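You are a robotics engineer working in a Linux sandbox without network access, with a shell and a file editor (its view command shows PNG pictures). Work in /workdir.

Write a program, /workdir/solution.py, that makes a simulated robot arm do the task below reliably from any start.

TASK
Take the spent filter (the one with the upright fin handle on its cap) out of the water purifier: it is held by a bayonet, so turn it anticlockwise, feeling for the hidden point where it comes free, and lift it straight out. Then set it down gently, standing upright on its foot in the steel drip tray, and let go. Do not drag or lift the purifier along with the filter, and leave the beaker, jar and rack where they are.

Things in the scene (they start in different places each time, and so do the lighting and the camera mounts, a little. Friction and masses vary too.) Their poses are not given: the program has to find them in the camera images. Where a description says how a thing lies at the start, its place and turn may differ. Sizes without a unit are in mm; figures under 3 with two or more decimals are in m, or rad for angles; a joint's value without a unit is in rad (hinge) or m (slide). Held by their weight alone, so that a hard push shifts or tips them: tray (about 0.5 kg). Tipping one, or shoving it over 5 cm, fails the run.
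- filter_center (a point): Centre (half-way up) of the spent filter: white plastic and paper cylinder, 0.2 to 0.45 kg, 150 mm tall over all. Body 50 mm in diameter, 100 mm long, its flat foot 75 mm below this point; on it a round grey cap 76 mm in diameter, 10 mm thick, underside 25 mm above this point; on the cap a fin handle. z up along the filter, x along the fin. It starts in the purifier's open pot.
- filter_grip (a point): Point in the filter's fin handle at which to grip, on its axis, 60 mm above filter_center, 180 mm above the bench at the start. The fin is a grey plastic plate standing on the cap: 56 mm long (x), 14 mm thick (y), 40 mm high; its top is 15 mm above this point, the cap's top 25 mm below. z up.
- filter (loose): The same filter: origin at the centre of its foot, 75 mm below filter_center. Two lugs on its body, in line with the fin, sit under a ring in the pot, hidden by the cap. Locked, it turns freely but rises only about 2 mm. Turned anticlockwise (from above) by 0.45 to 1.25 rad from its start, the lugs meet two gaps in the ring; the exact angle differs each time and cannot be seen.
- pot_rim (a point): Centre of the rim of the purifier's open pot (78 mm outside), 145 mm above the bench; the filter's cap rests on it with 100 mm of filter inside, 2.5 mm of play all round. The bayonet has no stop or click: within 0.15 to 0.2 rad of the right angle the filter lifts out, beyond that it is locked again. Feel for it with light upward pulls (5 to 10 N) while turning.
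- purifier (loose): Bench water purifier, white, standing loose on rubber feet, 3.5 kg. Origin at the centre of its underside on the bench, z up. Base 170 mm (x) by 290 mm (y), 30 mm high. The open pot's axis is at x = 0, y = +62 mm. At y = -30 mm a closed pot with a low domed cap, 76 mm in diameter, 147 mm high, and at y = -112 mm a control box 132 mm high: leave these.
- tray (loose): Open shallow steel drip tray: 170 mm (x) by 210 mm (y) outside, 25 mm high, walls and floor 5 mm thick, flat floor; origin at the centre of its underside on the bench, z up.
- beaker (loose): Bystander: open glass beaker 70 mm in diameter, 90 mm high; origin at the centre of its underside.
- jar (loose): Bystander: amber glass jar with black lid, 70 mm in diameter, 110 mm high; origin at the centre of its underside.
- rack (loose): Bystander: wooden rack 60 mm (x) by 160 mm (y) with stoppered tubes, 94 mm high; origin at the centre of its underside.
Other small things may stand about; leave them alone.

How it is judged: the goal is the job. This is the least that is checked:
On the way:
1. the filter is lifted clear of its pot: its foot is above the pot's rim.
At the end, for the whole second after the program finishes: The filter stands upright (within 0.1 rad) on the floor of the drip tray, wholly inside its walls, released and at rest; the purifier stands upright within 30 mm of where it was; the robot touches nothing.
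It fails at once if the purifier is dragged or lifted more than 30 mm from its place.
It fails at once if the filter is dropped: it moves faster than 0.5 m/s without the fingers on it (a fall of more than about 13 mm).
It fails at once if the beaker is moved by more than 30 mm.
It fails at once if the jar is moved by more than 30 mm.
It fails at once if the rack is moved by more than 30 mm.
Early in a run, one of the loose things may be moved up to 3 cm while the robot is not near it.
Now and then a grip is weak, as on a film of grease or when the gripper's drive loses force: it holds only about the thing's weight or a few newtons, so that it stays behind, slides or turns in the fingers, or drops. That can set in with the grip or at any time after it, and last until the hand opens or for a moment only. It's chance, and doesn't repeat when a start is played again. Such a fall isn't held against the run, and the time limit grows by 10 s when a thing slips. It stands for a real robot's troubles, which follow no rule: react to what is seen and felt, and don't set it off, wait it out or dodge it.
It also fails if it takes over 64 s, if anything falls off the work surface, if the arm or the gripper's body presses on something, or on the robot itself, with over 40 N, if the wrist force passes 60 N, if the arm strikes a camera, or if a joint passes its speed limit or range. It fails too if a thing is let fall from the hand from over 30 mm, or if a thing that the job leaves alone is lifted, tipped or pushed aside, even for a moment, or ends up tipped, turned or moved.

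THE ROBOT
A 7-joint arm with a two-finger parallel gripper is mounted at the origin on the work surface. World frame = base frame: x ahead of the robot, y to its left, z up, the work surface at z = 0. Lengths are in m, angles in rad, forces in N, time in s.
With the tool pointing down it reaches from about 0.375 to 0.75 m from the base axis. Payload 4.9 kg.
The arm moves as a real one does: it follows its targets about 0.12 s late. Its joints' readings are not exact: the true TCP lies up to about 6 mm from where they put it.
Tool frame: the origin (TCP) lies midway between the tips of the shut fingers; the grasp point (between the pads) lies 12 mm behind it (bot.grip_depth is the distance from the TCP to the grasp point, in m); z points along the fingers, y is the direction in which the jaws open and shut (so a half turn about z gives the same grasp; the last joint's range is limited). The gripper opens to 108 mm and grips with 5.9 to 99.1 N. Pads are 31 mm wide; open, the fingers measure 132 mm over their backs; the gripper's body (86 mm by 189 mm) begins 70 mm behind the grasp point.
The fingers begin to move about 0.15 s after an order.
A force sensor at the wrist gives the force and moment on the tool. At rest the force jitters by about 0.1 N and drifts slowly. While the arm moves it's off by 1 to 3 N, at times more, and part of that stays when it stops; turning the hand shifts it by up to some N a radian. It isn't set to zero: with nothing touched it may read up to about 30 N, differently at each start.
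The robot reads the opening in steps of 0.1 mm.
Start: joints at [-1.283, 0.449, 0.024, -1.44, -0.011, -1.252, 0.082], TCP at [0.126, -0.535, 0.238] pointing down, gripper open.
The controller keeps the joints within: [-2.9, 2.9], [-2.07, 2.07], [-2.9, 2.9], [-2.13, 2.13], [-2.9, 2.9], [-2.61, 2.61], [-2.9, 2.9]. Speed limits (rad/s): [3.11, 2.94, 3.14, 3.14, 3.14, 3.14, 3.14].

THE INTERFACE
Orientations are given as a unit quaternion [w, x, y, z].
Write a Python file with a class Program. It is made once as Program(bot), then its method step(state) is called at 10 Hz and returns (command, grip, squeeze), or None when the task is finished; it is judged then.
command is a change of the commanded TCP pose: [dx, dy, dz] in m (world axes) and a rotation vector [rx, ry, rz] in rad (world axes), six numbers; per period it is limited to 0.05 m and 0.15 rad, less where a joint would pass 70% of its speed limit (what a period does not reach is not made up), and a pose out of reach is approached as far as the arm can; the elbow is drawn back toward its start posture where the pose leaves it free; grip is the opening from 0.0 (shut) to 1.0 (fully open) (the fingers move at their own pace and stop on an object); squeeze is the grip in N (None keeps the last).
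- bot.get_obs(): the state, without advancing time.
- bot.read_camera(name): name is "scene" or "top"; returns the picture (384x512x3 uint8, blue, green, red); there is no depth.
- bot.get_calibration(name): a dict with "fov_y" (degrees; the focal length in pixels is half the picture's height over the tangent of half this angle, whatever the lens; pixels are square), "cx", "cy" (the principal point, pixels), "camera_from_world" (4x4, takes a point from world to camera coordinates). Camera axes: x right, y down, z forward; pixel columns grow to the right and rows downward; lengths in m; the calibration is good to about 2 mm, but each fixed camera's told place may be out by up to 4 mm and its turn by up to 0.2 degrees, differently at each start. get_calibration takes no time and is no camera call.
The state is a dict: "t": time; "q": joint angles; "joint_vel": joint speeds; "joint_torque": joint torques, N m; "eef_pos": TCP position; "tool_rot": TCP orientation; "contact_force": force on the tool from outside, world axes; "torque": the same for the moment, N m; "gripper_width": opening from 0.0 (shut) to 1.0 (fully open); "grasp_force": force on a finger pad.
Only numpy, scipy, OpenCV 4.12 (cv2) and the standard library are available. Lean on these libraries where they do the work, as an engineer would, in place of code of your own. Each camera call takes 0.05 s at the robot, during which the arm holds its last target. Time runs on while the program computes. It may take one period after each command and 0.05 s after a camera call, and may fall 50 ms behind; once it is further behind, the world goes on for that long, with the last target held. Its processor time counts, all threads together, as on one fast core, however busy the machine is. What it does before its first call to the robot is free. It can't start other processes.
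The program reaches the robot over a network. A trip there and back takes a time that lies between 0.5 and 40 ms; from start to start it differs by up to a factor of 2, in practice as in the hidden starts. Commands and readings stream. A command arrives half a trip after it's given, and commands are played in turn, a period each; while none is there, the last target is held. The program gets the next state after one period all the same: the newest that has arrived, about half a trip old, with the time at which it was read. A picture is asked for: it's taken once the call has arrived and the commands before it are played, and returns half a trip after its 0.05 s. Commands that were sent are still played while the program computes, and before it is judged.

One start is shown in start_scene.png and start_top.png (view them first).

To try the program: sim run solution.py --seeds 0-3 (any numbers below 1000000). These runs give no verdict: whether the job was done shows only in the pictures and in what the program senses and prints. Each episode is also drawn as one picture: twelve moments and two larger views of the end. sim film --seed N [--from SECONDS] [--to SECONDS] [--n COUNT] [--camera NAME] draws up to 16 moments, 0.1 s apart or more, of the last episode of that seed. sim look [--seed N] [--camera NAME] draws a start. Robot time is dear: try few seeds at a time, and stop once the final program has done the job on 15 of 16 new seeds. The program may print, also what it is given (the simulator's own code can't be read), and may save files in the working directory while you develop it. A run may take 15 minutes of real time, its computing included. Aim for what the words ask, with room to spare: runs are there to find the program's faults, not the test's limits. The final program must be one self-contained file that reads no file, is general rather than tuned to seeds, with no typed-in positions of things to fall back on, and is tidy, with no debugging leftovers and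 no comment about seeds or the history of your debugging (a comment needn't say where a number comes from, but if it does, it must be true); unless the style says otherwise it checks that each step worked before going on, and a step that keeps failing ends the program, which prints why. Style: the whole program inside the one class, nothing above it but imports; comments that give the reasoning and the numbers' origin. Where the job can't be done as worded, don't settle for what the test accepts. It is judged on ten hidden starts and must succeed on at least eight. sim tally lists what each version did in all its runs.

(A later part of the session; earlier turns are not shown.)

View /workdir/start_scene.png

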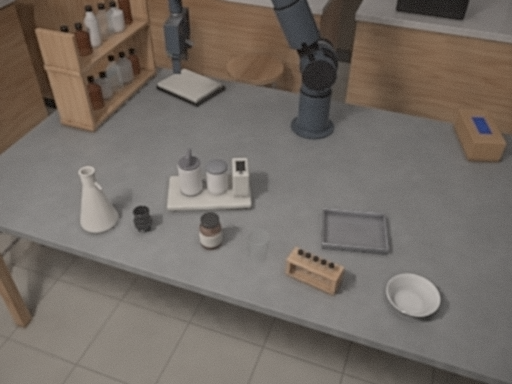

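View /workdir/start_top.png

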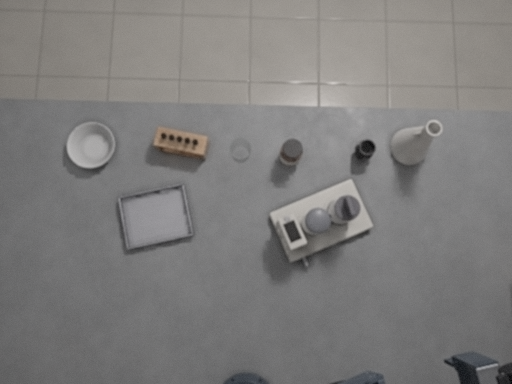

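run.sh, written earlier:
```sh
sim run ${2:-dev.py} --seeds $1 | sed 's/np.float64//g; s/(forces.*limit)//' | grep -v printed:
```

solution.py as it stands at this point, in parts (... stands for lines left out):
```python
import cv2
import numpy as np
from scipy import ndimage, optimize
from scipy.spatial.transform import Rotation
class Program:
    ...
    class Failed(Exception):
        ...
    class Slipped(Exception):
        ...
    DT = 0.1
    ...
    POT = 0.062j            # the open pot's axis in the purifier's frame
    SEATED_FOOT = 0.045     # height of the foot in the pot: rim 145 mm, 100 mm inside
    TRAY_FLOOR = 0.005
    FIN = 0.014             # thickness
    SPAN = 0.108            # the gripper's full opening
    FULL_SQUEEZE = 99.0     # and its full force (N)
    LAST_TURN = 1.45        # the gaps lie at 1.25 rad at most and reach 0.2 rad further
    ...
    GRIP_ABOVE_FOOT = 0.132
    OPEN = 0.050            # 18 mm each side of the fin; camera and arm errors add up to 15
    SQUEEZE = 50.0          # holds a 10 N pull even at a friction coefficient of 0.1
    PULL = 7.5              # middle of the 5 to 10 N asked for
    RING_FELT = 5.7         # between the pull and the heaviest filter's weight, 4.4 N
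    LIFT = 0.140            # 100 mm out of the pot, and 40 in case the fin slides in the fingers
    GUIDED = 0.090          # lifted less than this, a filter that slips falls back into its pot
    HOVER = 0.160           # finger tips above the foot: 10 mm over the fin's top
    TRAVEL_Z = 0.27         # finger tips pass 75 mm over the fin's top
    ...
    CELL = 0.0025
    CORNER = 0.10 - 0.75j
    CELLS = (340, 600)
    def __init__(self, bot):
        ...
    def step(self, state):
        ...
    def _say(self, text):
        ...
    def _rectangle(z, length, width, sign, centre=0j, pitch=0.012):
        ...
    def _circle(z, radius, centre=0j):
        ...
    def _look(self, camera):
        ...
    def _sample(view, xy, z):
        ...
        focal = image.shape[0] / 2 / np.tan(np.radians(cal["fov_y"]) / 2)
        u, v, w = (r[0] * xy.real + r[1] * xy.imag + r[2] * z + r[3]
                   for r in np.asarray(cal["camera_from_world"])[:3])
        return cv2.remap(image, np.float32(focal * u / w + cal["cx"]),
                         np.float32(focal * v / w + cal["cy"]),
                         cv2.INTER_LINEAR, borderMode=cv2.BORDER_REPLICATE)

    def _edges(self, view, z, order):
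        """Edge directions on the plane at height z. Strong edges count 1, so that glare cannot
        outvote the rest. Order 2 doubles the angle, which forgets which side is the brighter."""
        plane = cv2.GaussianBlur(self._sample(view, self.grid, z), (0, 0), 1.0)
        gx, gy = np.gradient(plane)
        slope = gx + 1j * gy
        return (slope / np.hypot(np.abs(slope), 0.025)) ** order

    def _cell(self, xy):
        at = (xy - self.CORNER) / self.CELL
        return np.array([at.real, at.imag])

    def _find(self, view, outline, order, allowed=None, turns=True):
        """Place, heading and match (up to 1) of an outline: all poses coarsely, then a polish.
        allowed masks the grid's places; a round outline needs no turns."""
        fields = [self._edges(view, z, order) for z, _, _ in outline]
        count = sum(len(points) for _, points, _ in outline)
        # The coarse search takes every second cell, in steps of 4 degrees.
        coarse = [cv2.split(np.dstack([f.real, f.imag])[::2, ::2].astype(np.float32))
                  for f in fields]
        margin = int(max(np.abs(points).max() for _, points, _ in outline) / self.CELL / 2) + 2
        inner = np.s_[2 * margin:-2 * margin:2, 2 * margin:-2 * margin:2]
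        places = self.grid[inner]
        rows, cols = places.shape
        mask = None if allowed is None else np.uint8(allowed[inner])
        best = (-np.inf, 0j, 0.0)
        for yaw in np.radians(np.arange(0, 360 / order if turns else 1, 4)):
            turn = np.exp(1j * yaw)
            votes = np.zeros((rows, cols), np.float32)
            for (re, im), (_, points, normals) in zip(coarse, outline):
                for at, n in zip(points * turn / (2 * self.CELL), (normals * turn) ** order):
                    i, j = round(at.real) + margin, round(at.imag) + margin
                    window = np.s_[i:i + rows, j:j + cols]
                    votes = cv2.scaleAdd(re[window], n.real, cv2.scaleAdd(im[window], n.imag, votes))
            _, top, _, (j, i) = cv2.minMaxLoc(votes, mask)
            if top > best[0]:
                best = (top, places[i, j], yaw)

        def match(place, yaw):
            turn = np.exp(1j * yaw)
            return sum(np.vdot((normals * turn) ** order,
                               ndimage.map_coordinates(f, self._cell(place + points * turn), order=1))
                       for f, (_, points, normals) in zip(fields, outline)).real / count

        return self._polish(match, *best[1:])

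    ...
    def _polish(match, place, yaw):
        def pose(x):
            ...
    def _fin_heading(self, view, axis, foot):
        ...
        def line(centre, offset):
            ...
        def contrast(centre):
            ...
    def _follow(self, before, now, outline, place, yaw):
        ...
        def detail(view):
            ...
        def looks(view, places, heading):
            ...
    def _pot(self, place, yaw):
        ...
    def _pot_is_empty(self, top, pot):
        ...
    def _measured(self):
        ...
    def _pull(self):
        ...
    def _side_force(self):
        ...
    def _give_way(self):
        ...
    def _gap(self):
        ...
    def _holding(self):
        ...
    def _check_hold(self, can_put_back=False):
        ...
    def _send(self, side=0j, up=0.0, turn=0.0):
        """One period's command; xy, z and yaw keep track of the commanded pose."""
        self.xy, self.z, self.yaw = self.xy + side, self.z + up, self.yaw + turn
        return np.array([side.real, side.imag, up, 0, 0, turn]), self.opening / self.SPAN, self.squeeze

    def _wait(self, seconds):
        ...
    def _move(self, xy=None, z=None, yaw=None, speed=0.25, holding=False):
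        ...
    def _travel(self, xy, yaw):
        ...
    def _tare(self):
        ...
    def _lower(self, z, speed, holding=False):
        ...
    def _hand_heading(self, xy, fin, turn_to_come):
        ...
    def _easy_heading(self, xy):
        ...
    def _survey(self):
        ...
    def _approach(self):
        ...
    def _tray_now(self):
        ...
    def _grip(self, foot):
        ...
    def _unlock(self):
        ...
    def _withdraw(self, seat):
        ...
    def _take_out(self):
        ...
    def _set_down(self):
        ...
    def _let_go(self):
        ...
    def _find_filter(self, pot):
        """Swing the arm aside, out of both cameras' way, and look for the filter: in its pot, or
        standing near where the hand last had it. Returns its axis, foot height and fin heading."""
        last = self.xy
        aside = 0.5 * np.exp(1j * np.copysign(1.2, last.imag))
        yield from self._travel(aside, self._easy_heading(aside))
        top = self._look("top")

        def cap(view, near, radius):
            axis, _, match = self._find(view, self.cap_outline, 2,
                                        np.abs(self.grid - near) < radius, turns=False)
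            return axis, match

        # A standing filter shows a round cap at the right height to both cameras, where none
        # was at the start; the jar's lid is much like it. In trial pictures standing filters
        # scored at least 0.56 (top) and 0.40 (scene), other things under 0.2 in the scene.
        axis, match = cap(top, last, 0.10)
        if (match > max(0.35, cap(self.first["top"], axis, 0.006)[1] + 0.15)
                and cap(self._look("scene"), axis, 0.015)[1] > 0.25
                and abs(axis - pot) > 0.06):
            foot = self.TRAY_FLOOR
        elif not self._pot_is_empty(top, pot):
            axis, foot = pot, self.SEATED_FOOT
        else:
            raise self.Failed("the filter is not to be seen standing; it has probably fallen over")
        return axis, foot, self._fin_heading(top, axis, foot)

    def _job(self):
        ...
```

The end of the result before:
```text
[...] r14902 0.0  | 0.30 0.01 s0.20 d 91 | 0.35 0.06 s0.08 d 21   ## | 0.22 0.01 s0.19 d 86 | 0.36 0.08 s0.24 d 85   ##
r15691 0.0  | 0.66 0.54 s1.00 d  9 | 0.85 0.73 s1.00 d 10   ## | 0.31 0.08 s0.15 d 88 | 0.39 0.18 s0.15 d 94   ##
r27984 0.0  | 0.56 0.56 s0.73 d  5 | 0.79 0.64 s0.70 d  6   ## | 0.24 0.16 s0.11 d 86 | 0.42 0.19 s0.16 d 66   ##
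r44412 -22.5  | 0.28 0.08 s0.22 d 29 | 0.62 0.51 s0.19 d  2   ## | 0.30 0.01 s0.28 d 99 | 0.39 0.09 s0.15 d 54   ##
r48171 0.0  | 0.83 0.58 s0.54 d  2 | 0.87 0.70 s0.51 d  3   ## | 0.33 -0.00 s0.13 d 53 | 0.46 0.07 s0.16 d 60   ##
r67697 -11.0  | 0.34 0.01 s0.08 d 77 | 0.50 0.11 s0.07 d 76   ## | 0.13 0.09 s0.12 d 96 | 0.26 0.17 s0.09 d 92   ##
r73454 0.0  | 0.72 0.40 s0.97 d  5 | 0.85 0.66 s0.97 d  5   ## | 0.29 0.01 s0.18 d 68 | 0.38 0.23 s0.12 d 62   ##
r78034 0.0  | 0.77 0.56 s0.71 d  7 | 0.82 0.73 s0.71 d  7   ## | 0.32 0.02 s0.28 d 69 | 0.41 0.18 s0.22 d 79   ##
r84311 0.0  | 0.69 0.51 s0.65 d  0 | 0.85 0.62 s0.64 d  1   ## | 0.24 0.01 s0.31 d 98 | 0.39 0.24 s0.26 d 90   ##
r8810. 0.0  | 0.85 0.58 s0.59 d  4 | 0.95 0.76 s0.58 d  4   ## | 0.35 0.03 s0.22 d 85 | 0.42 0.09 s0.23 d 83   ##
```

```bash
cd /workdir; python3 - <<'E'
s=open('solution.py').read()
def rep(a,b):
    global s
    assert s.count(a)==1,a
    s=s.replace(a,b)
rep('''    def _edges(self, view, z, order):
        """Edge directions on the plane at height z. Strong edges count 1, so that glare cannot
        outvote the rest. Order 2 doubles the angle, which forgets which side is the brighter."""''','''    def _edges(self, view, z, order, faint):
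        """Edge directions on the plane at height z. All edges well above the slope faint count 1,
        so that glare cannot outvote the rest. Order 2 doubles the angle, which forgets which
        side is the brighter."""''')
rep("np.abs(slope), 0.025)","np.abs(slope), faint)")
rep("allowed=None, turns=True):","allowed=None, turns=True, faint=0.025):")
rep("self._edges(view, z, order) for","self._edges(view, z, order, faint) for")
rep('''            axis, _, match = self._find(view, self.cap_outline, 2,
                                        np.abs(self.grid - near) < radius, turns=False)
''','''            # The cap can be nearly the same grey as the tray, so faint edges must count.
            axis, _, match = self._find(view, self.cap_outline, 2, np.abs(self.grid - near) < radius,
                                        turns=False, faint=0.006)
''')
rep("at least 0.56 (top) and 0.40 (scene), other things under 0.2 in the scene.","at least 0.48 in both views, other places under 0.3 in the scene view.")
rep('''        if (match > max(0.35, cap(self.first["top"], axis, 0.006)[1] + 0.15)
                and cap(self._look("scene"), axis, 0.015)[1] > 0.25
''','''        if (match > max(0.35, cap(self.first["top"], axis, 0.006)[1] + 0.1)
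                and cap(self._look("scene"), axis, 0.015)[1] > 0.38
''')
rep('''            return sum(np.vdot((normals * turn) ** order,
                               ndimage.map_coordinates(f, self._cell(place + points * turn), order=1))
                       for f, (_, points, normals) in zip(fields, outline)).real / count
''','''            total = 0.0
            for field, (_, points, normals) in zip(fields, outline):
                seen = ndimage.map_coordinates(field, self._cell(place + points * turn), order=1)
                total += np.vdot((normals * turn) ** order, seen).real
            return total / count
''')
rep('''        return np.array([side.real, side.imag, up, 0, 0, turn]), self.opening / self.SPAN, self.squeeze
''','''        command = np.array([side.real, side.imag, up, 0, 0, turn])
        return command, self.opening / self.SPAN, self.squeeze
''')
open('solution.py','w').write(s)
E
cat solution.py; sh run.sh 100-107 solution.py
```

```text
import cv2
import numpy as np
from scipy import ndimage, optimize
from scipy.spatial.transform import Rotation


class Program:
    """Unlock the purifier's bayonet filter, lift it out and stand it in the drip tray.

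    The job is one generator, _job, that yields a command each period. Places on the bench
    and directions in it are complex numbers (x + iy), so a turn is a multiplication.
    """

    class Failed(Exception):
        """A step that cannot be repaired; the text says why."""

    class Slipped(Exception):
        """The filter is not where the fingers should have it."""

    DT = 0.1

    # From the task's description (m, rad).
    POT = 0.062j            # the open pot's axis in the purifier's frame
    SEATED_FOOT = 0.045     # height of the foot in the pot: rim 145 mm, 100 mm inside
    TRAY_FLOOR = 0.005
    FIN = 0.014             # thickness
    SPAN = 0.108            # the gripper's full opening
    FULL_SQUEEZE = 99.0     # and its full force (N)
    LAST_TURN = 1.45        # the gaps lie at 1.25 rad at most and reach 0.2 rad further

    # The grip point is 135 mm above the foot. Gripping 3 mm below it leaves more fin to slip
    # through, while the tips still clear the cap by 10 mm, more than the arm's 6 mm error.
    GRIP_ABOVE_FOOT = 0.132
    OPEN = 0.050            # 18 mm each side of the fin; camera and arm errors add up to 15
    SQUEEZE = 50.0          # holds a 10 N pull even at a friction coefficient of 0.1
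    PULL = 7.5              # middle of the 5 to 10 N asked for
    RING_FELT = 5.7         # between the pull and the heaviest filter's weight, 4.4 N
    LIFT = 0.140            # 100 mm out of the pot, and 40 in case the fin slides in the fingers
    GUIDED = 0.090          # lifted less than this, a filter that slips falls back into its pot
    HOVER = 0.160           # finger tips above the foot: 10 mm over the fin's top
    TRAVEL_Z = 0.27         # finger tips pass 75 mm over the fin's top

    # Pictures are redrawn on horizontal planes that cover the arm's reach, at about the
    # top camera's own resolution.
    CELL = 0.0025
    CORNER = 0.10 - 0.75j
    CELLS = (340, 600)

    def __init__(self, bot):
        self.bot = bot
        self.grip_z = self.GRIP_ABOVE_FOOT - bot.grip_depth    # TCP above the filter's foot
        self.carry_z = self.SEATED_FOOT + self.grip_z + self.LIFT
        self.opening, self.squeeze = self.OPEN, self.SQUEEZE
        self.zero, self.rides = np.zeros(3), 0.0    # set by _tare
        rows, cols = np.indices(self.CELLS)
        self.grid = self.CORNER + self.CELL * (rows + 1j * cols)
        # Outlines are lists of (height, points, direction in which the picture brightens).
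        # The display's size and the height of the dome's edge are estimated from pictures.
        self.purifier_outline = [
            self._rectangle(0.030, 0.170, 0.290, -1),
            self._circle(0.153, 0.038, self.POT),
            self._circle(0.137, 0.038, -0.030j),
            self._rectangle(0.132, 0.056, 0.032, 1, -0.112j, pitch=0.008)]
        self.tray_outline = [self._rectangle(0.025, 0.170, 0.210, 1),
                             self._rectangle(0.020, 0.158, 0.198, 1)]
        self.cap_outline = [self._circle(self.TRAY_FLOOR + 0.108, 0.038)]   # filter set down
        self.job = self._job()

    def step(self, state):
        self.state = state
        try:
            return next(self.job, None)
        except self.Failed as why:
            self._say(f"stopped: {why}")
            return None

    def _say(self, text):
        print(f"{self.state['t']:5.1f} s  {text}")

    # ------------------------------------------------------------------ seeing

    @staticmethod
    def _rectangle(z, length, width, sign, centre=0j, pitch=0.012):
        points, normals = [], []
        for normal, depth, side in ((1, length, width), (-1, length, width),
                                    (1j, width, length), (-1j, width, length)):
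            n = max(1, int(side / pitch))
            along = ((np.arange(n) + 0.5) / n - 0.5) * side
            points.extend(centre + normal * (depth / 2 + 1j * along))
            normals.extend([sign * normal] * n)
        return z, np.array(points), np.array(normals)

    @staticmethod
    def _circle(z, radius, centre=0j):
        normals = np.exp(2j * np.pi * np.arange(24) / 24)
        return z, centre + radius * normals, normals

    def _look(self, camera):
        """Log brightness, so that contrast is the same in any light; two frames against noise."""
        frames = [self.bot.read_camera(camera) for _ in range(2)]
        grey = np.mean(frames, axis=(0, 3), dtype=np.float32)
        return np.log(grey + 10), self.bot.get_calibration(camera)

    @staticmethod
    def _sample(view, xy, z):
        """The picture's values at world points, given as a 2-D array."""
        image, cal = view
        focal = image.shape[0] / 2 / np.tan(np.radians(cal["fov_y"]) / 2)
        u, v, w = (r[0] * xy.real + r[1] * xy.imag + r[2] * z + r[3]
                   for r in np.asarray(cal["camera_from_world"])[:3])
        return cv2.remap(image, np.float32(focal * u / w + cal["cx"]),
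                         np.float32(focal * v / w + cal["cy"]),
                         cv2.INTER_LINEAR, borderMode=cv2.BORDER_REPLICATE)

    def _edges(self, view, z, order, faint):
        """Edge directions on the plane at height z. All edges well above the slope faint count 1,
        so that glare cannot outvote the rest. Order 2 doubles the angle, which forgets which
        side is the brighter."""
        plane = cv2.GaussianBlur(self._sample(view, self.grid, z), (0, 0), 1.0)
        gx, gy = np.gradient(plane)
        slope = gx + 1j * gy
        return (slope / np.hypot(np.abs(slope), faint)) ** order

    def _cell(self, xy):
        at = (xy - self.CORNER) / self.CELL
        return np.array([at.real, at.imag])

    def _find(self, view, outline, order, allowed=None, turns=True, faint=0.025):
        """Place, heading and match (up to 1) of an outline: all poses coarsely, then a polish.
        allowed masks the grid's places; a round outline needs no turns."""
        fields = [self._edges(view, z, order, faint) for z, _, _ in outline]
        count = sum(len(points) for _, points, _ in outline)
        # The coarse search takes every second cell, in steps of 4 degrees.
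        coarse = [cv2.split(np.dstack([f.real, f.imag])[::2, ::2].astype(np.float32))
                  for f in fields]
        margin = int(max(np.abs(points).max() for _, points, _ in outline) / self.CELL / 2) + 2
        inner = np.s_[2 * margin:-2 * margin:2, 2 * margin:-2 * margin:2]
        places = self.grid[inner]
        rows, cols = places.shape
        mask = None if allowed is None else np.uint8(allowed[inner])
        best = (-np.inf, 0j, 0.0)
        for yaw in np.radians(np.arange(0, 360 / order if turns else 1, 4)):
            turn = np.exp(1j * yaw)
            votes = np.zeros((rows, cols), np.float32)
            for (re, im), (_, points, normals) in zip(coarse, outline):
                for at, n in zip(points * turn / (2 * self.CELL), (normals * turn) ** order):
                    i, j = round(at.real) + margin, round(at.imag) + margin
                    window = np.s_[i:i + rows, j:j + cols]
                    votes = cv2.scaleAdd(re[window], n.real, cv2.scaleAdd(im[window], n.imag, votes))
            _, top, _, (j, i) = cv2.minMaxLoc(votes, mask)
            if top > best[0]:
                best = (top, places[i, j], yaw)

        def match(place, yaw):
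            turn = np.exp(1j * yaw)
            total = 0.0
            for field, (_, points, normals) in zip(fields, outline):
                seen = ndimage.map_coordinates(field, self._cell(place + points * turn), order=1)
                total += np.vdot((normals * turn) ** order, seen).real
            return total / count

        return self._polish(match, *best[1:])

    @staticmethod
    def _polish(match, place, yaw):
        def pose(x):
            return place + 0.003 * (x[0] + 1j * x[1]), yaw + 0.03 * x[2]

        fit = optimize.minimize(
            lambda x: -match(*pose(x)), np.zeros(3), method="Nelder-Mead",
            options={"initial_simplex": np.eye(4, 3), "xatol": 0.05, "fatol": 1e-3})
        return (*pose(fit.x), -fit.fun)

    def _fin_heading(self, view, axis, foot):
        """The fin's top is a light bar on the cap; its two long edges give its heading."""
        yaws = np.radians(np.arange(180))
        along = np.linspace(-0.024, 0.024, 13)
        turn = np.exp(1j * yaws)[:, None]

        def line(centre, offset):
            return self._sample(view, centre + (along + 1j * offset) * turn, foot + 0.150)

        def contrast(centre):
            return sum(np.tanh((line(centre, 0.004 * side) - line(centre, 0.010 * side)) / 0.1)
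                       for side in (-1, 1)).mean(axis=1)

        nudges = 0.0015 * np.add.outer([-1, 0, 1], [-1j, 0, 1j]).ravel()
        return yaws[np.argmax(np.max([contrast(axis + n) for n in nudges], axis=0))]

    def _follow(self, before, now, outline, place, yaw):
        """New place, heading and match of a thing, from its own looks in an earlier picture.
        Comparing one camera with itself cancels that camera's calibration error."""
        def detail(view):
            image, cal = view
            fine = cv2.GaussianBlur(image, (0, 0), 0.8) - cv2.GaussianBlur(image, (0, 0), 2.5)
            return np.tanh(fine / 0.08), cal

        band = np.linspace(-0.012, 0.012, 7)[:, None]
        points = np.concatenate([(p + band * n).ravel() for _, p, n in outline])
        heights = np.concatenate([np.full(len(band) * len(p), z) for z, p, _ in outline])

        def looks(view, places, heading):
            seen = self._sample(view, np.reshape(places, (-1, 1)) + points * np.exp(1j * heading),
                                heights)
            return seen / (np.linalg.norm(seen, axis=1, keepdims=True) + 1e-6)

        template = looks(detail(before), place, yaw)[0]
        now = detail(now)
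        steps = np.linspace(-0.04, 0.04, 21)    # a thing may have been moved by 3 cm
        places = place + np.add.outer(steps, 1j * steps).ravel()
        yaws = yaw + np.array([-0.16, -0.08, 0, 0.08, 0.16])
        scores = np.array([looks(now, places, heading) @ template for heading in yaws])
        k, i = np.unravel_index(scores.argmax(), scores.shape)
        return self._polish(lambda p, heading: looks(now, p, heading)[0] @ template,
                            places[i], yaws[k])

    def _pot(self, place, yaw):
        return place + self.POT * np.exp(1j * yaw)

    def _pot_is_empty(self, top, pot):
        """Without the grey cap the pot's white rim shows, about 0.3 brighter in log units. The
        base around it takes out any change in the light."""
        circles = np.outer([0.035, 0.060], np.exp(2j * np.pi * np.arange(24) / 24))
        change = (self._sample(top, pot + circles, 0.149)
                  - self._sample(self.first["top"], self._pot(*self.purifier) + circles, 0.149))
        rim, base = np.median(change, axis=1)
        return rim - base > 0.13

    # ------------------------------------------------------------------ sensing

    def _measured(self):
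        """The TCP's place, height and heading (of its x axis) as the joints report them."""
        x, y, z = self.state["eef_pos"]
        axis = Rotation.from_quat(np.roll(self.state["tool_rot"], -1)).apply([1, 0, 0])
        return x + 1j * y, z, np.arctan2(axis[1], axis[0])

    def _pull(self):
        """How hard the hand pulls upward (N); negative when it presses down."""
        return self.zero[2] - self.state["contact_force"][2]

    def _side_force(self):
        fx, fy, _ = self.state["contact_force"] - self.zero
        return fx + 1j * fy

    def _give_way(self):
        """A sideways step along the side force, so that the pot guides the hand instead of the
        hand dragging the pot. The arm yields about 1 mm to 4 N, and 0.1 mm/N takes out 40% of a
        push per period, about the most its lag allows. The first 0.5 N is sensor error."""
        force = self._side_force()
        return np.exp(1j * np.angle(force)) * np.clip(1e-4 * (abs(force) - 0.5), 0, 0.001)

    def _gap(self):
        return self.state["gripper_width"] * self.SPAN

    def _holding(self):
        return self._gap() > self.FIN - 0.004

    def _check_hold(self, can_put_back=False):
        """A sound grip reads its set force to a fraction of a newton. One that falls short is
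        given up if the filter can be put back; in mid-air all that is left is to grip harder."""
        if not self._holding():
            raise self.Slipped("the fin has left the fingers")
        if self.state["grasp_force"] < 0.85 * self.SQUEEZE:
            if can_put_back:
                raise self.Slipped("the grip has lost its force")
            self.squeeze = self.FULL_SQUEEZE

    # ------------------------------------------------------------------ moving

    def _send(self, side=0j, up=0.0, turn=0.0):
        """One period's command; xy, z and yaw keep track of the commanded pose."""
        self.xy, self.z, self.yaw = self.xy + side, self.z + up, self.yaw + turn
        command = np.array([side.real, side.imag, up, 0, 0, turn])
        return command, self.opening / self.SPAN, self.squeeze

    def _wait(self, seconds):
        for _ in range(round(seconds / self.DT)):
            yield self._send()

    def _move(self, xy=None, z=None, yaw=None, speed=0.25, holding=False):
        """A straight move with a cosine speed profile; speed is the mean. Turning at a mean of
        0.8 rad/s peaks at 1.26, inside the limit of 0.15 rad a period."""
        side = 0j if xy is None else xy - self.xy
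        up = 0.0 if z is None else z - self.z
        turn = 0.0 if yaw is None else yaw - self.yaw
        length = np.hypot(abs(side), up)
        seconds = max(length / speed, 2 * np.sqrt(length), abs(turn) / 0.8, 0.2)
        phase = np.linspace(0, np.pi, int(seconds / self.DT) + 2)
        for share in np.diff(-np.cos(phase) / 2):
            yield self._send(side * share, up * share, turn * share)
            if holding:
                self._check_hold()

    def _travel(self, xy, yaw):
        """Take the empty hand up and over to a place, and see that it got there."""
        if self.z < self.TRAVEL_Z - 0.04:
            yield from self._move(z=self.TRAVEL_Z)
        for _ in range(3):
            yield from self._move(xy, self.TRAVEL_Z, yaw)
            yield from self._wait(0.3)
            at, z, heading = self._measured()
            short = np.angle(np.exp(1j * (yaw - heading)))
            if abs(at - xy) < 0.004 and abs(short) < 0.03:
                return
            self.xy, self.z, self.yaw = at, z, yaw - short
        raise self.Failed("the arm cannot reach the place it needs")

    def _tare(self):
        """With the hand empty and at rest: zero the force sensor, and note how far above its
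< truncated lines 310-351 >
...2.
            *tray, tray_match = self._find(top, self.tray_outline, 2,
                                           np.abs(self.grid - purifier[0]) > 0.15)
            # In trial pictures the true matches scored at least 0.70 and 0.40.
            if match > 0.55 and tray_match > 0.28:
                self.purifier, self.tray = purifier, tray
                return
            yield from self._wait(0.3)
        raise self.Failed(f"purifier or tray not found (matches {match:.2f}, {tray_match:.2f})")

    def _approach(self):
        """Hover over the fin, following the purifier if it has been moved meanwhile. The arm
        hides it from the top camera, but not from the scene camera."""
        place, yaw = self.purifier
        pot = self._pot(place, yaw)
        fin_to_base = self._fin_heading(self.first["top"], pot, self.SEATED_FOOT) - yaw
        for _ in range(3):
            yield from self._travel(pot, self._hand_heading(pot, yaw + fin_to_base, self.LAST_TURN))
            yield from self._move(z=self.SEATED_FOOT + self.HOVER)
            *pose, match = self._follow(self.first["scene"], self._look("scene"),
                                        self.purifier_outline, *self.purifier)
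            if match < 0.4:
                continue
            last, pot, yaw = pot, self._pot(*pose), pose[1]
            if abs(pot - last) < 0.003:
                return pot
            self._say(f"the purifier has moved by {abs(pot - last) * 1000:.0f} mm")
        raise self.Failed("the purifier cannot be seen at rest under the hand")

    def _tray_now(self):
        """The tray's place and heading, from the camera that sees more of it past the arm."""
        fits = [self._follow(view, self._look(name), self.tray_outline, *self.tray)
                for name, view in self.first.items()]
        place, yaw, match = max(fits, key=lambda fit: fit[2])
        if match < 0.3:
            raise self.Failed("the tray is no longer to be seen")
        return place, yaw

    def _grip(self, foot):
        """Go down over the fin and close on it, letting it centre the hand."""
        yield from self._move(z=min(self.z, foot + self.HOVER))
        yield from self._tare()
        if (yield from self._lower(foot + self.grip_z, 0.015)):
            # Low down, that is the cap of a filter that stands higher than expected.
            yield from self._move(z=self.z + 0.007)
            if self.z > foot + 0.150:
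                raise self.Failed("the fingers came down on something beside the fin")
        yield from self._tare()
        # Close by steps with the least force, pausing while one finger pushes the fin.
        self.squeeze = 6.0
        for _ in range(50):
            if self.opening <= self.FIN - 0.006:
                break
            if abs(self._side_force()) < 2.5:
                self.opening -= 0.003
            yield self._send(self._give_way())
        self.opening, self.squeeze = 0.0, self.SQUEEZE
        for _ in range(5):
            yield self._send(self._give_way())
        if abs(self._gap() - self.FIN) > 0.003:
            raise self.Slipped(f"the fingers closed to {self._gap() * 1000:.0f} mm, not on the fin")
        self._check_hold(can_put_back=True)

    def _unlock(self):
        """Pull lightly and turn until the filter rises. The hand turns only while it feels the
        ring, so it cannot run past the gaps. False if the turn's range ends first."""
        ring = lowest_ring = self._measured()[1] + 0.002    # locked, it rises about 2 mm
        met_ring, error = False, self.PULL
        for _ in range(200):
            self._check_hold(can_put_back=True)
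            pull, z = self._pull(), self._measured()[1]
            turned = self.yaw - self.locked_yaw
            felt = pull > self.RING_FELT
            if felt:
                ring = z
            if ring > lowest_ring + 0.005:
                raise self.Slipped("the fingers slid up the fin")
            if z > ring + 0.0012:
                if turned < 0.2:    # the gaps begin at 0.45 - 0.2 rad at the earliest
                    raise self.Slipped("the hand rose but the filter is still locked")
                # If they came off the ring just now, the lugs are at the gaps' near edge.
                # Another 0.08 rad takes them toward the middle.
                for _ in range(4 if met_ring else 0):
                    yield self._send(self._give_way(), 0.0003, 0.02 * self.sense)
                return True
            if (turned > self.LAST_TURN) if self.sense > 0 else (turned < 0.2):
                return False
            # The contact gives about 15 N/mm and the arm's servo winds up against it, so the
            # height follows a PI law. It rises at 1.5 mm/s at most, and on first meeting the
            # ring takes back the 0.3 mm by which the command leads the arm.
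            last, error = error, self.PULL - pull
            up = np.clip(5e-5 * error + 3e-5 * (error - last), -0.001, 0.00015)
            if felt and not met_ring:
                met_ring, up = True, up - 0.0003
            turning = felt and abs(self._side_force()) < 5.0
            yield self._send(self._give_way(), up, 0.02 * self.sense * turning)
        raise self.Slipped("the filter neither turns nor rises")

    def _withdraw(self, seat):
        """Lift straight out of the pot, giving way sideways."""
        speed = 0.0
        while self.z < self.carry_z - 1e-6:
            # Creep while a lug could still catch the ring, and go slowly up to 30 mm: a fin that
            # only slides through the fingers feels like the filter's weight until it leaves them.
            risen, left = self.z - seat, self.carry_z - self.z
            top = 0.004 if risen < 0.008 else 0.012 if risen < 0.030 else 0.07
            top = min(top, np.sqrt(0.3 * left))
            speed = min(speed + max(0.003, speed / 2), top)
            yield self._send(self._give_way(), min(speed * self.DT, left))
            in_pot = self.z < seat + self.GUIDED
            self._check_hold(can_put_back=in_pot)
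            if in_pot and self._pull() > 10.0:
                yield self._send(up=self._measured()[1] - self.rides - self.z)
                raise self.Slipped("the filter is caught in the pot")

    def _take_out(self):
        """From above the fin: grip, unlock and withdraw. While the pot still guides the filter,
        a slip only means putting it back and gripping afresh."""
        seat = self.SEATED_FOOT + self.grip_z
        for _ in range(5):
            try:
                yield from self._grip(self.SEATED_FOOT)
                if (yield from self._unlock()):
                    self.free_turn = self.yaw - self.locked_yaw
                    self._say(f"the hand rises at a turn of {self.free_turn:.2f} rad")
                    self.target = self._tray_now()[0]
                    yield from self._withdraw(seat)
                    return
                # A drifted force sensor could hide the gaps; a new grip zeroes it again.
                self._say("no gap felt; feeling back the other way")
                self.sense = -self.sense
            except self.Slipped as why:
                if self.z > seat + self.GUIDED:
                    raise
                self._say(f"{why}; gripping again")
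            if self._holding() and self.z > seat + 0.035:
                yield from self._move(z=seat + 0.035, speed=0.06)
            if self._holding():
                yield from self._lower(seat - 0.004, 0.008)
            yield from self._let_go()
        raise self.Failed("the filter would not come out in five tries")

    def _set_down(self):
        """Lower the hanging filter until the tray's floor carries it, and let go."""
        due = self.TRAY_FLOOR + self.grip_z
        # If it has slid in the fingers it lands early, by 30 mm at most. So feel the way from
        # there, and creep where an unslipped filter is due.
        yield from self._move(z=due + 0.033, speed=0.12, holding=True)
        landed = ((yield from self._lower(due + 0.005, 0.010, holding=True))
                  or (yield from self._lower(due - 0.016, 0.004, holding=True)))
        if not landed:
            raise self.Failed("nothing was felt under the filter where the tray should be")
        self._say("the filter has touched down")
        yield from self._let_go()

    def _let_go(self):
        """Leave none of the filter's weight on the hand, then open, slowly at first."""
        for _ in range(5 if self._holding() else 0):
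            yield self._send(self._give_way(), -0.0001 * (self._pull() > 0))
        for self.opening in (self.FIN + 0.002, self.FIN + 0.005, self.FIN + 0.012):
            yield self._send()
        self.opening = self.OPEN
        for _ in range(15):
            yield self._send()
            if self._gap() > self.OPEN - 0.004:
                return
        raise self.Failed("the gripper does not open")

    def _find_filter(self, pot):
        """Swing the arm aside, out of both cameras' way, and look for the filter: in its pot, or
        standing near where the hand last had it. Returns its axis, foot height and fin heading."""
        last = self.xy
        aside = 0.5 * np.exp(1j * np.copysign(1.2, last.imag))
        yield from self._travel(aside, self._easy_heading(aside))
        top = self._look("top")

        def cap(view, near, radius):
            # The cap can be nearly the same grey as the tray, so faint edges must count.
            axis, _, match = self._find(view, self.cap_outline, 2, np.abs(self.grid - near) < radius,
                                        turns=False, faint=0.006)
            return axis, match

        # A standing filter shows a round cap at the right height to both cameras, where none
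        # was at the start; the jar's lid is much like it. In trial pictures standing filters
        # scored at least 0.48 in both views, other places under 0.3 in the scene view.
        axis, match = cap(top, last, 0.10)
        if (match > max(0.35, cap(self.first["top"], axis, 0.006)[1] + 0.1)
                and cap(self._look("scene"), axis, 0.015)[1] > 0.38
                and abs(axis - pot) > 0.06):
            foot = self.TRAY_FLOOR
        elif not self._pot_is_empty(top, pot):
            axis, foot = pot, self.SEATED_FOOT
        else:
            raise self.Failed("the filter is not to be seen standing; it has probably fallen over")
        return axis, foot, self._fin_heading(top, axis, foot)

    def _job(self):
        self.xy, self.z, self.yaw = self._measured()
        yield from self._survey()
        pot = yield from self._approach()
        self.locked_yaw, self.sense = self.yaw, 1   # sense 1 is anticlockwise
        foot = self.SEATED_FOOT
        for tries_left in (2, 1, 0):
            try:
                if foot == self.SEATED_FOOT:
                    yield from self._take_out()
                else:
                    yield from self._grip(foot)
                    yield from self._move(z=self.carry_z, speed=0.10, holding=True)
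                yield from self._move(self.target, yaw=self._easy_heading(self.target),
                                      speed=0.22, holding=True)
                yield from self._set_down()
            except self.Slipped as why:
                self._say(f"{why}; looking for the filter")
                yield from self._let_go()
            axis, foot, fin = yield from self._find_filter(pot)
            self.target, tray_yaw = self._tray_now()
            off = (axis - self.target) * np.exp(-1j * tray_yaw)
            # Half the tray's inside, 80 by 100 mm, less the cap's radius and 8 mm for the cameras.
            if abs(off.real) < 0.034 and abs(off.imag) < 0.054:
                self._say(f"done: the filter stands {abs(off) * 1000:.0f} mm from the tray's centre")
                return
            if tries_left:
                yield from self._travel(axis, self._hand_heading(axis, fin, 0.0))
                # Back in its pot, the filter is turned as far as when it came out.
                self.locked_yaw = self.yaw - self.free_turn
        raise self.Failed("the filter did not reach the tray in three tries")
seed 100: ran (44.49 s, 0.75 s of it while the program computed)
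  peaks : {'wrist_N': 11.35, 'joint_speed': 0.37}
     11.6 s  the grip has lost its force; gripping again
     23.9 s  the hand rises at a turn of 0.80 rad
     38.4 s  the filter has touched down
     42.6 s  done: the filter stands 6 mm from the tray's centre
seed 101: ran (33.72 s, 0.57 s of it while the program computed)
  peaks : {'wrist_N': 8.43, 'joint_speed': 0.24}
     14.6 s  the hand rises at a turn of 0.50 rad
     27.4 s  the filter has touched down
     31.8 s  done: the filter stands 2 mm from the tray's centre
seed 102: ran (36.37 s, 0.57 s of it while the program computed)
  peaks : {'wrist_N': 11.07, 'joint_speed': 0.29}
     18.3 s  the hand rises at a turn of 0.76 rad
     30.4 s  the filter has touched down
     34.5 s  done: the filter stands 4 mm from the tray's centre
seed 103: ran (37.06 s, 0.54 s of it while the program computed)
  peaks : {'wrist_N': 8.48, 'joint_speed': 0.26}
     18.2 s  the hand rises at a turn of 1.06 rad
     31.1 s  the filter has touched down
     35.1 s  done: the filter stands 14 mm from the tray's centre
seed 104: ran (37.56 s, 0.61 s of it while the program computed)
  peaks : {'wrist_N': 9.04, 'joint_speed': 0.28}
     19.0 s  the hand rises at a turn of 0.92 rad
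     31.4 s  the filter has touched down
     35.7 s  done: the filter stands 3 mm from the tray's centre
seed 105: ran (47.68 s, 0.71 s of it while the program computed)
  peaks : {'wrist_N': 8.95, 'joint_speed': 0.26}
     19.1 s  the fingers slid up the fin; gripping again
     28.7 s  the hand rises at a turn of 0.74 rad
     41.7 s  the filter has touched down
     45.8 s  done: the filter stands 6 mm from the tray's centre
seed 106: ran (34.45 s, 0.72 s of it while the program computed)
  peaks : {'wrist_N': 8.44, 'joint_speed': 0.32}
     16.1 s  the hand rises at a turn of 0.44 rad
     28.6 s  the filter has touched down
     32.6 s  done: the filter stands 5 mm from the tray's centre
seed 107: ran (42.43 s, 0.58 s of it while the program computed)
  peaks : {'wrist_N': 12.29, 'joint_speed': 0.22}
     13.7 s  the hand rose but the filter is still locked; gripping again
     23.9 s  the hand rises at a turn of 0.58 rad
     37.1 s  the filter has touched down
     40.6 s  done: the filter stands 7 mm from the tray's centre
seed 100 drawn, picture: /workdir/pics/film_57_100.png
seed 101 drawn, picture: /workdir/pics/film_57_101.png
seed 102 drawn, picture: /workdir/pics/film_57_102.png
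seed 103 drawn, picture: /workdir/pics/film_57_103.png
seed 104 drawn, picture: /workdir/pics/film_57_104.png
seed 105 drawn, picture: /workdir/pics/film_57_105.png
seed 106 drawn, picture: /workdir/pics/film_57_106.png
seed 107 drawn, picture: /workdir/pics/film_57_107.png
8 run
```

```bash
cd /workdir; sh run.sh 108-115 solution.py | grep -v drawn; python3 - <<'E'
import cv2,numpy as np,glob
T=[]
for s in range(100,116):
    im=cv2.imread(sorted(glob.glob(f'pics/film_*_{s}.png'))[-1])[675:]
    t=np.vstack([im[110:370,60:560],im[130:380,660:1160]]);cv2.putText(t,str(s),(5,20),0,.7,(0,255,255),2);T.append(t)
cv2.imwrite('a.png',np.vstack([np.hstack(T[r*4:r*4+4]) for r in range(2)]));cv2.imwrite('b.png',np.vstack([np.hstack(T[r*4:r*4+4]) for r in range(2,4)]))
E
```

View /workdir/a.png

View /workdir/b.png

```text
seed 108: ran (34.83 s, 0.66 s of it while the program computed)
  peaks : {'wrist_N': 8.51, 'joint_speed': 0.29}
     15.9 s  the hand rises at a turn of 0.54 rad
     28.5 s  the filter has touched down
     32.9 s  done: the filter stands 3 mm from the tray's centre
seed 109: ran (42.03 s, 0.74 s of it while the program computed)
  peaks : {'wrist_N': 9.66, 'joint_speed': 0.27}
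     13.0 s  the hand rose but the filter is still locked; gripping again
     23.5 s  the hand rises at a turn of 0.60 rad
     36.2 s  the filter has touched down
     40.1 s  done: the filter stands 8 mm from the tray's centre
seed 110: ran (35.86 s, 0.52 s of it while the program computed)
  peaks : {'wrist_N': 8.91, 'joint_speed': 0.26}
     17.0 s  the hand rises at a turn of 0.92 rad
     29.9 s  the filter has touched down
     34.0 s  done: the filter stands 8 mm from the tray's centre
seed 111: ran (35.28 s, 0.57 s of it while the program computed)
  peaks : {'wrist_N': 8.66, 'joint_speed': 0.36}
     16.9 s  the hand rises at a turn of 0.82 rad
     29.8 s  the filter has touched down
     33.4 s  done: the filter stands 6 mm from the tray's centre
seed 112: ran (37.77 s, 0.49 s of it while the program computed)
  peaks : {'wrist_N': 12.74, 'joint_speed': 0.32}
     19.6 s  the hand rises at a turn of 0.84 rad
     32.1 s  the filter has touched down
     35.9 s  done: the filter stands 7 mm from the tray's centre
seed 113: ran (35.23 s, 0.47 s of it while the program computed)
  peaks : {'wrist_N': 14.65, 'joint_speed': 0.31}
     16.8 s  the hand rises at a turn of 0.60 rad
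     29.1 s  the filter has touched down
     33.4 s  done: the filter stands 6 mm from the tray's centre
seed 114: ran (34.11 s, 0.63 s of it while the program computed)
  peaks : {'wrist_N': 8.7, 'joint_speed': 0.27}
     15.6 s  the hand rises at a turn of 0.60 rad
     28.4 s  the filter has touched down
     32.2 s  done: the filter stands 2 mm from the tray's centre
seed 115: ran (33.61 s, 0.45 s of it while the program computed)
  peaks : {'wrist_N': 8.89, 'joint_speed': 0.4}
     14.8 s  the hand rises at a turn of 0.60 rad
     27.5 s  the filter has touched down
     31.8 s  done: the filter stands 3 mm from the tray's centre
8 run
```

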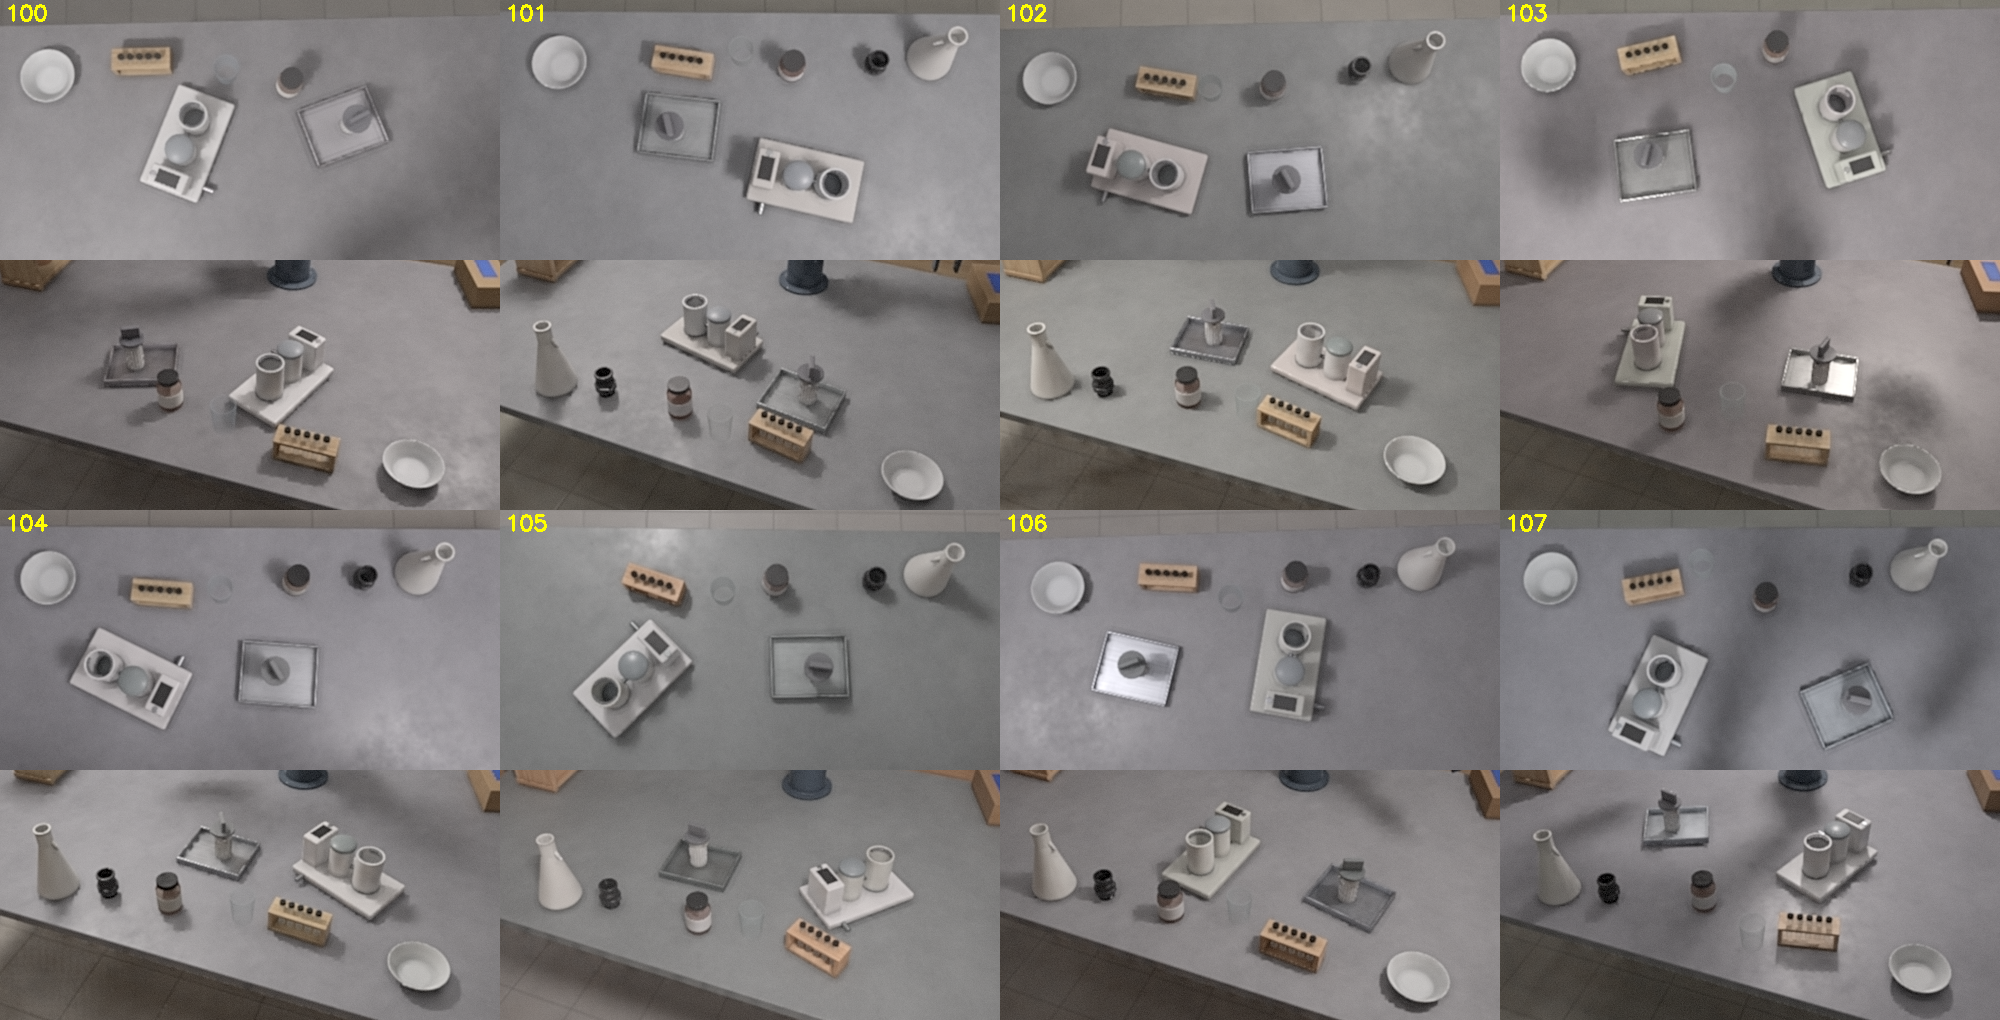

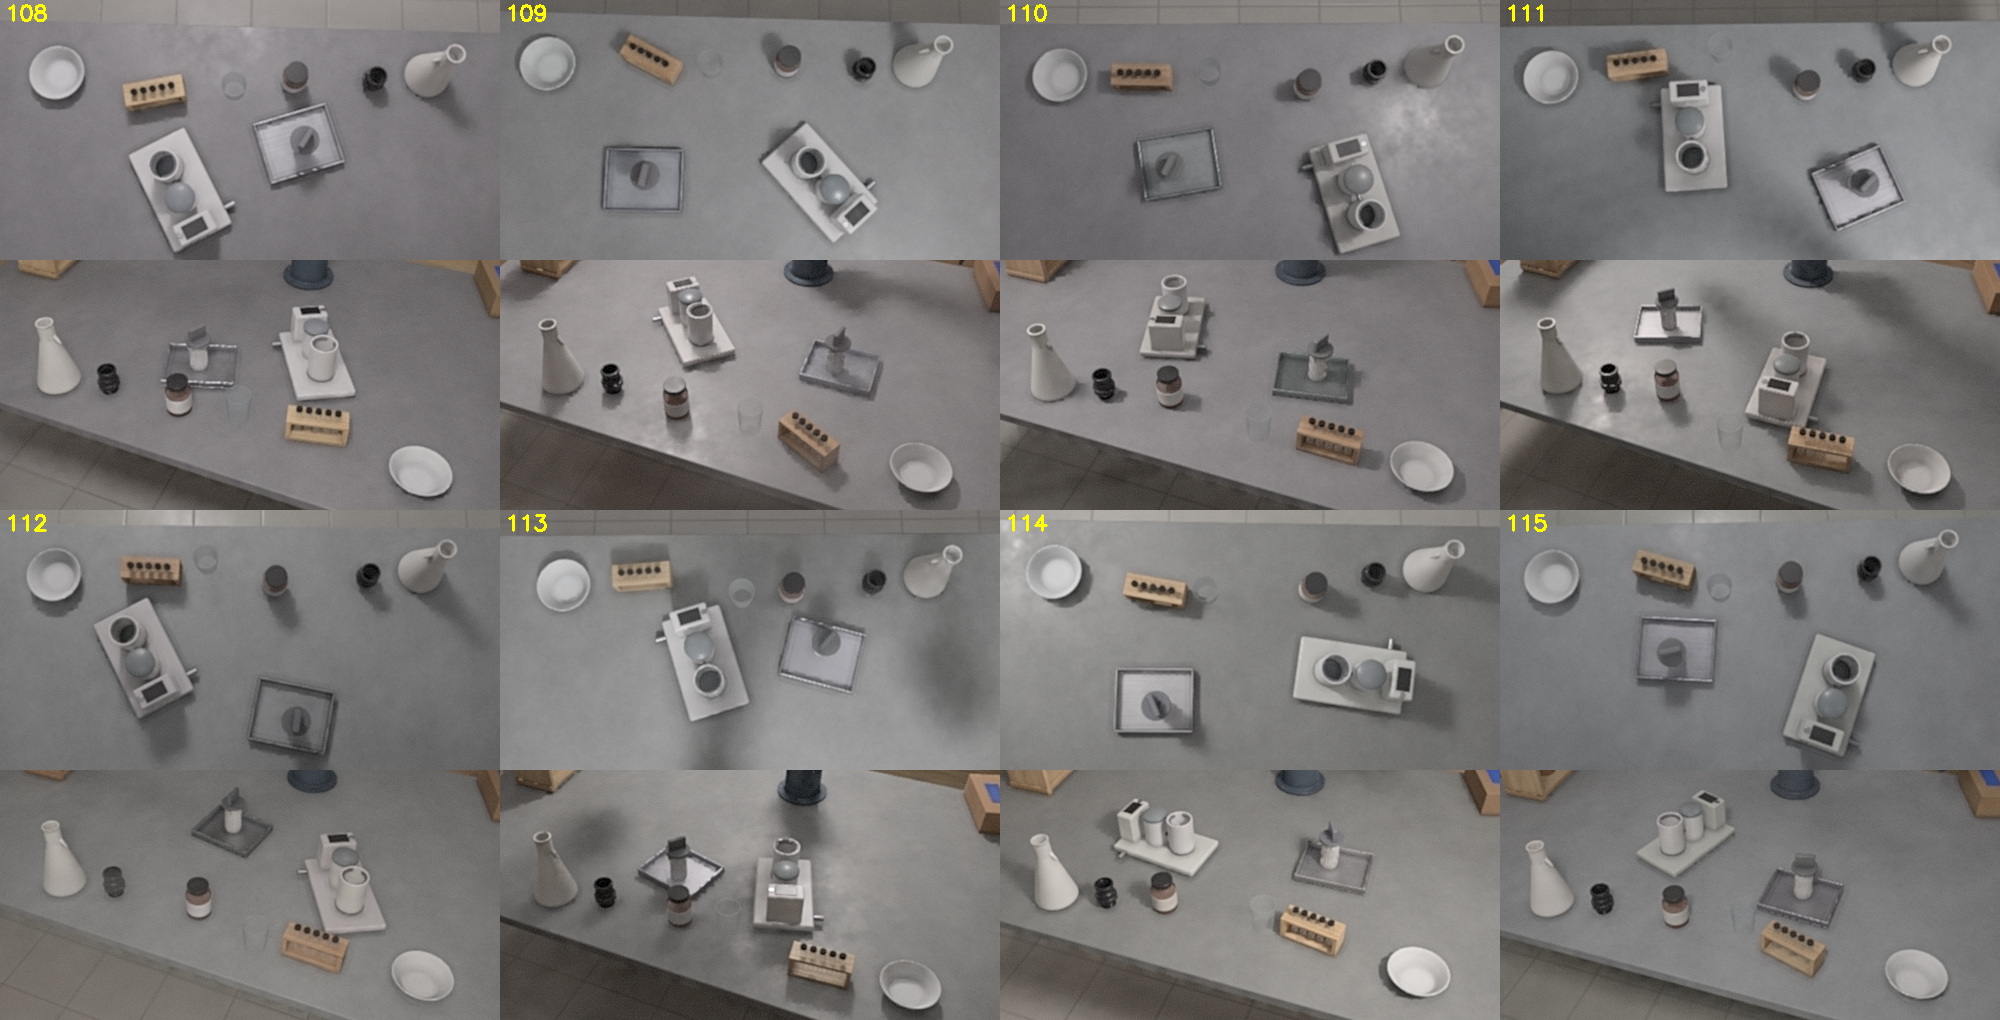

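```bash
cd /workdir; python3 - <<'E'
import pickle,glob,numpy as np,solution,t1
P=solution.Program(t1.Bot(None))
for f in sorted(glob.glob('logs/r*.pkl')):
    L,pics=pickle.load(open(f,'rb'))
    if not pics: continue
    p,y,_=P._find(pics[0][2],P.purifier_outline,1);r=P._follow(pics[1][2],[q for q in pics if q[1]=='scene'][-1][2],P.purifier_outline,p,y)
    print(f,'%.1f mm %.3f rad'%(abs(r[0]-p)*1e3,r[1]-y))
E
sim tally; mkdir -p scratch; mv *.png *.txt data logs run.sh $(ls *.py | grep -v '^solution.py$') scratch/; mv scratch/start_*.png .; rm -rf __pycache__; ls
```

```text
logs/r14467.pkl 1.8 mm 0.002 rad
logs/r14902.pkl 2.8 mm -0.005 rad
logs/r15691.pkl 0.2 mm 0.001 rad
logs/r27984.pkl 0.4 mm -0.000 rad
logs/r44412.pkl 0.5 mm 0.004 rad
logs/r48171.pkl 1.5 mm -0.011 rad
logs/r67697.pkl 0.5 mm -0.005 rad
logs/r73454.pkl 1.2 mm -0.007 rad
logs/r78034.pkl 0.6 mm 0.004 rad
logs/r84311.pkl 2.9 mm 0.023 rad
logs/r8810.pkl 1.2 mm -0.005 rad
versions 1-3: 20 runs
version 4, exp2.py: 4 runs, on seeds 2-5; peak wrist force 3 N, highest fall 0 mm, largest shift of a thing to be left alone 0 mm
version 5, dev.py: 12 runs, on seeds 0-11; peak wrist force 14 N, highest fall 0 mm, largest shift of a thing to be left alone 0 mm
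version 6, dev.py: 4 runs, on seeds 12-15; peak wrist force 9 N, highest fall 0 mm, largest shift of a thing to be left alone 0 mm
version 7, dev.py: 1 runs, on seeds 16; peak wrist force 23 N, highest fall 0 mm, largest shift of a thing to be left alone 1 mm
version 8, dev.py: 1 runs, on seeds 17; peak wrist force 10 N, highest fall 48 mm, largest shift of a thing to be left alone 0 mm
version 9, dev.py: 1 runs, on seeds 18; peak wrist force 8 N, highest fall 114 mm, largest shift of a thing to be left alone 0 mm
version 10, dev.py: 2 runs, on seeds 19-20; peak wrist force 9 N, highest fall 151 mm, largest shift of a thing to be left alone 0 mm
version 11, dev.py: 1 runs, on seeds 21; peak wrist force 7 N, highest fall 24 mm, largest shift of a thing to be left alone 0 mm
version 12, dev.py: 1 runs, on seeds 18; peak wrist force 8 N, highest fall 114 mm, largest shift of a thing to be left alone 0 mm
version 13, dev.py: 1 runs, on seeds 19; peak wrist force 9 N, highest fall 137 mm, largest shift of a thing to be left alone 0 mm
version 14, dev.py: 1 runs, on seeds 1; peak wrist force 8 N, highest fall 0 mm, largest shift of a thing to be left alone 0 mm
version 15, solution.py as it stands: 16 runs, on seeds 100-115; peak wrist force 15 N, highest fall 0 mm, largest shift of a thing to be left alone 0 mm
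pics
res.pkl
scratch
solution.py
start_scene.png
start_top.png
```

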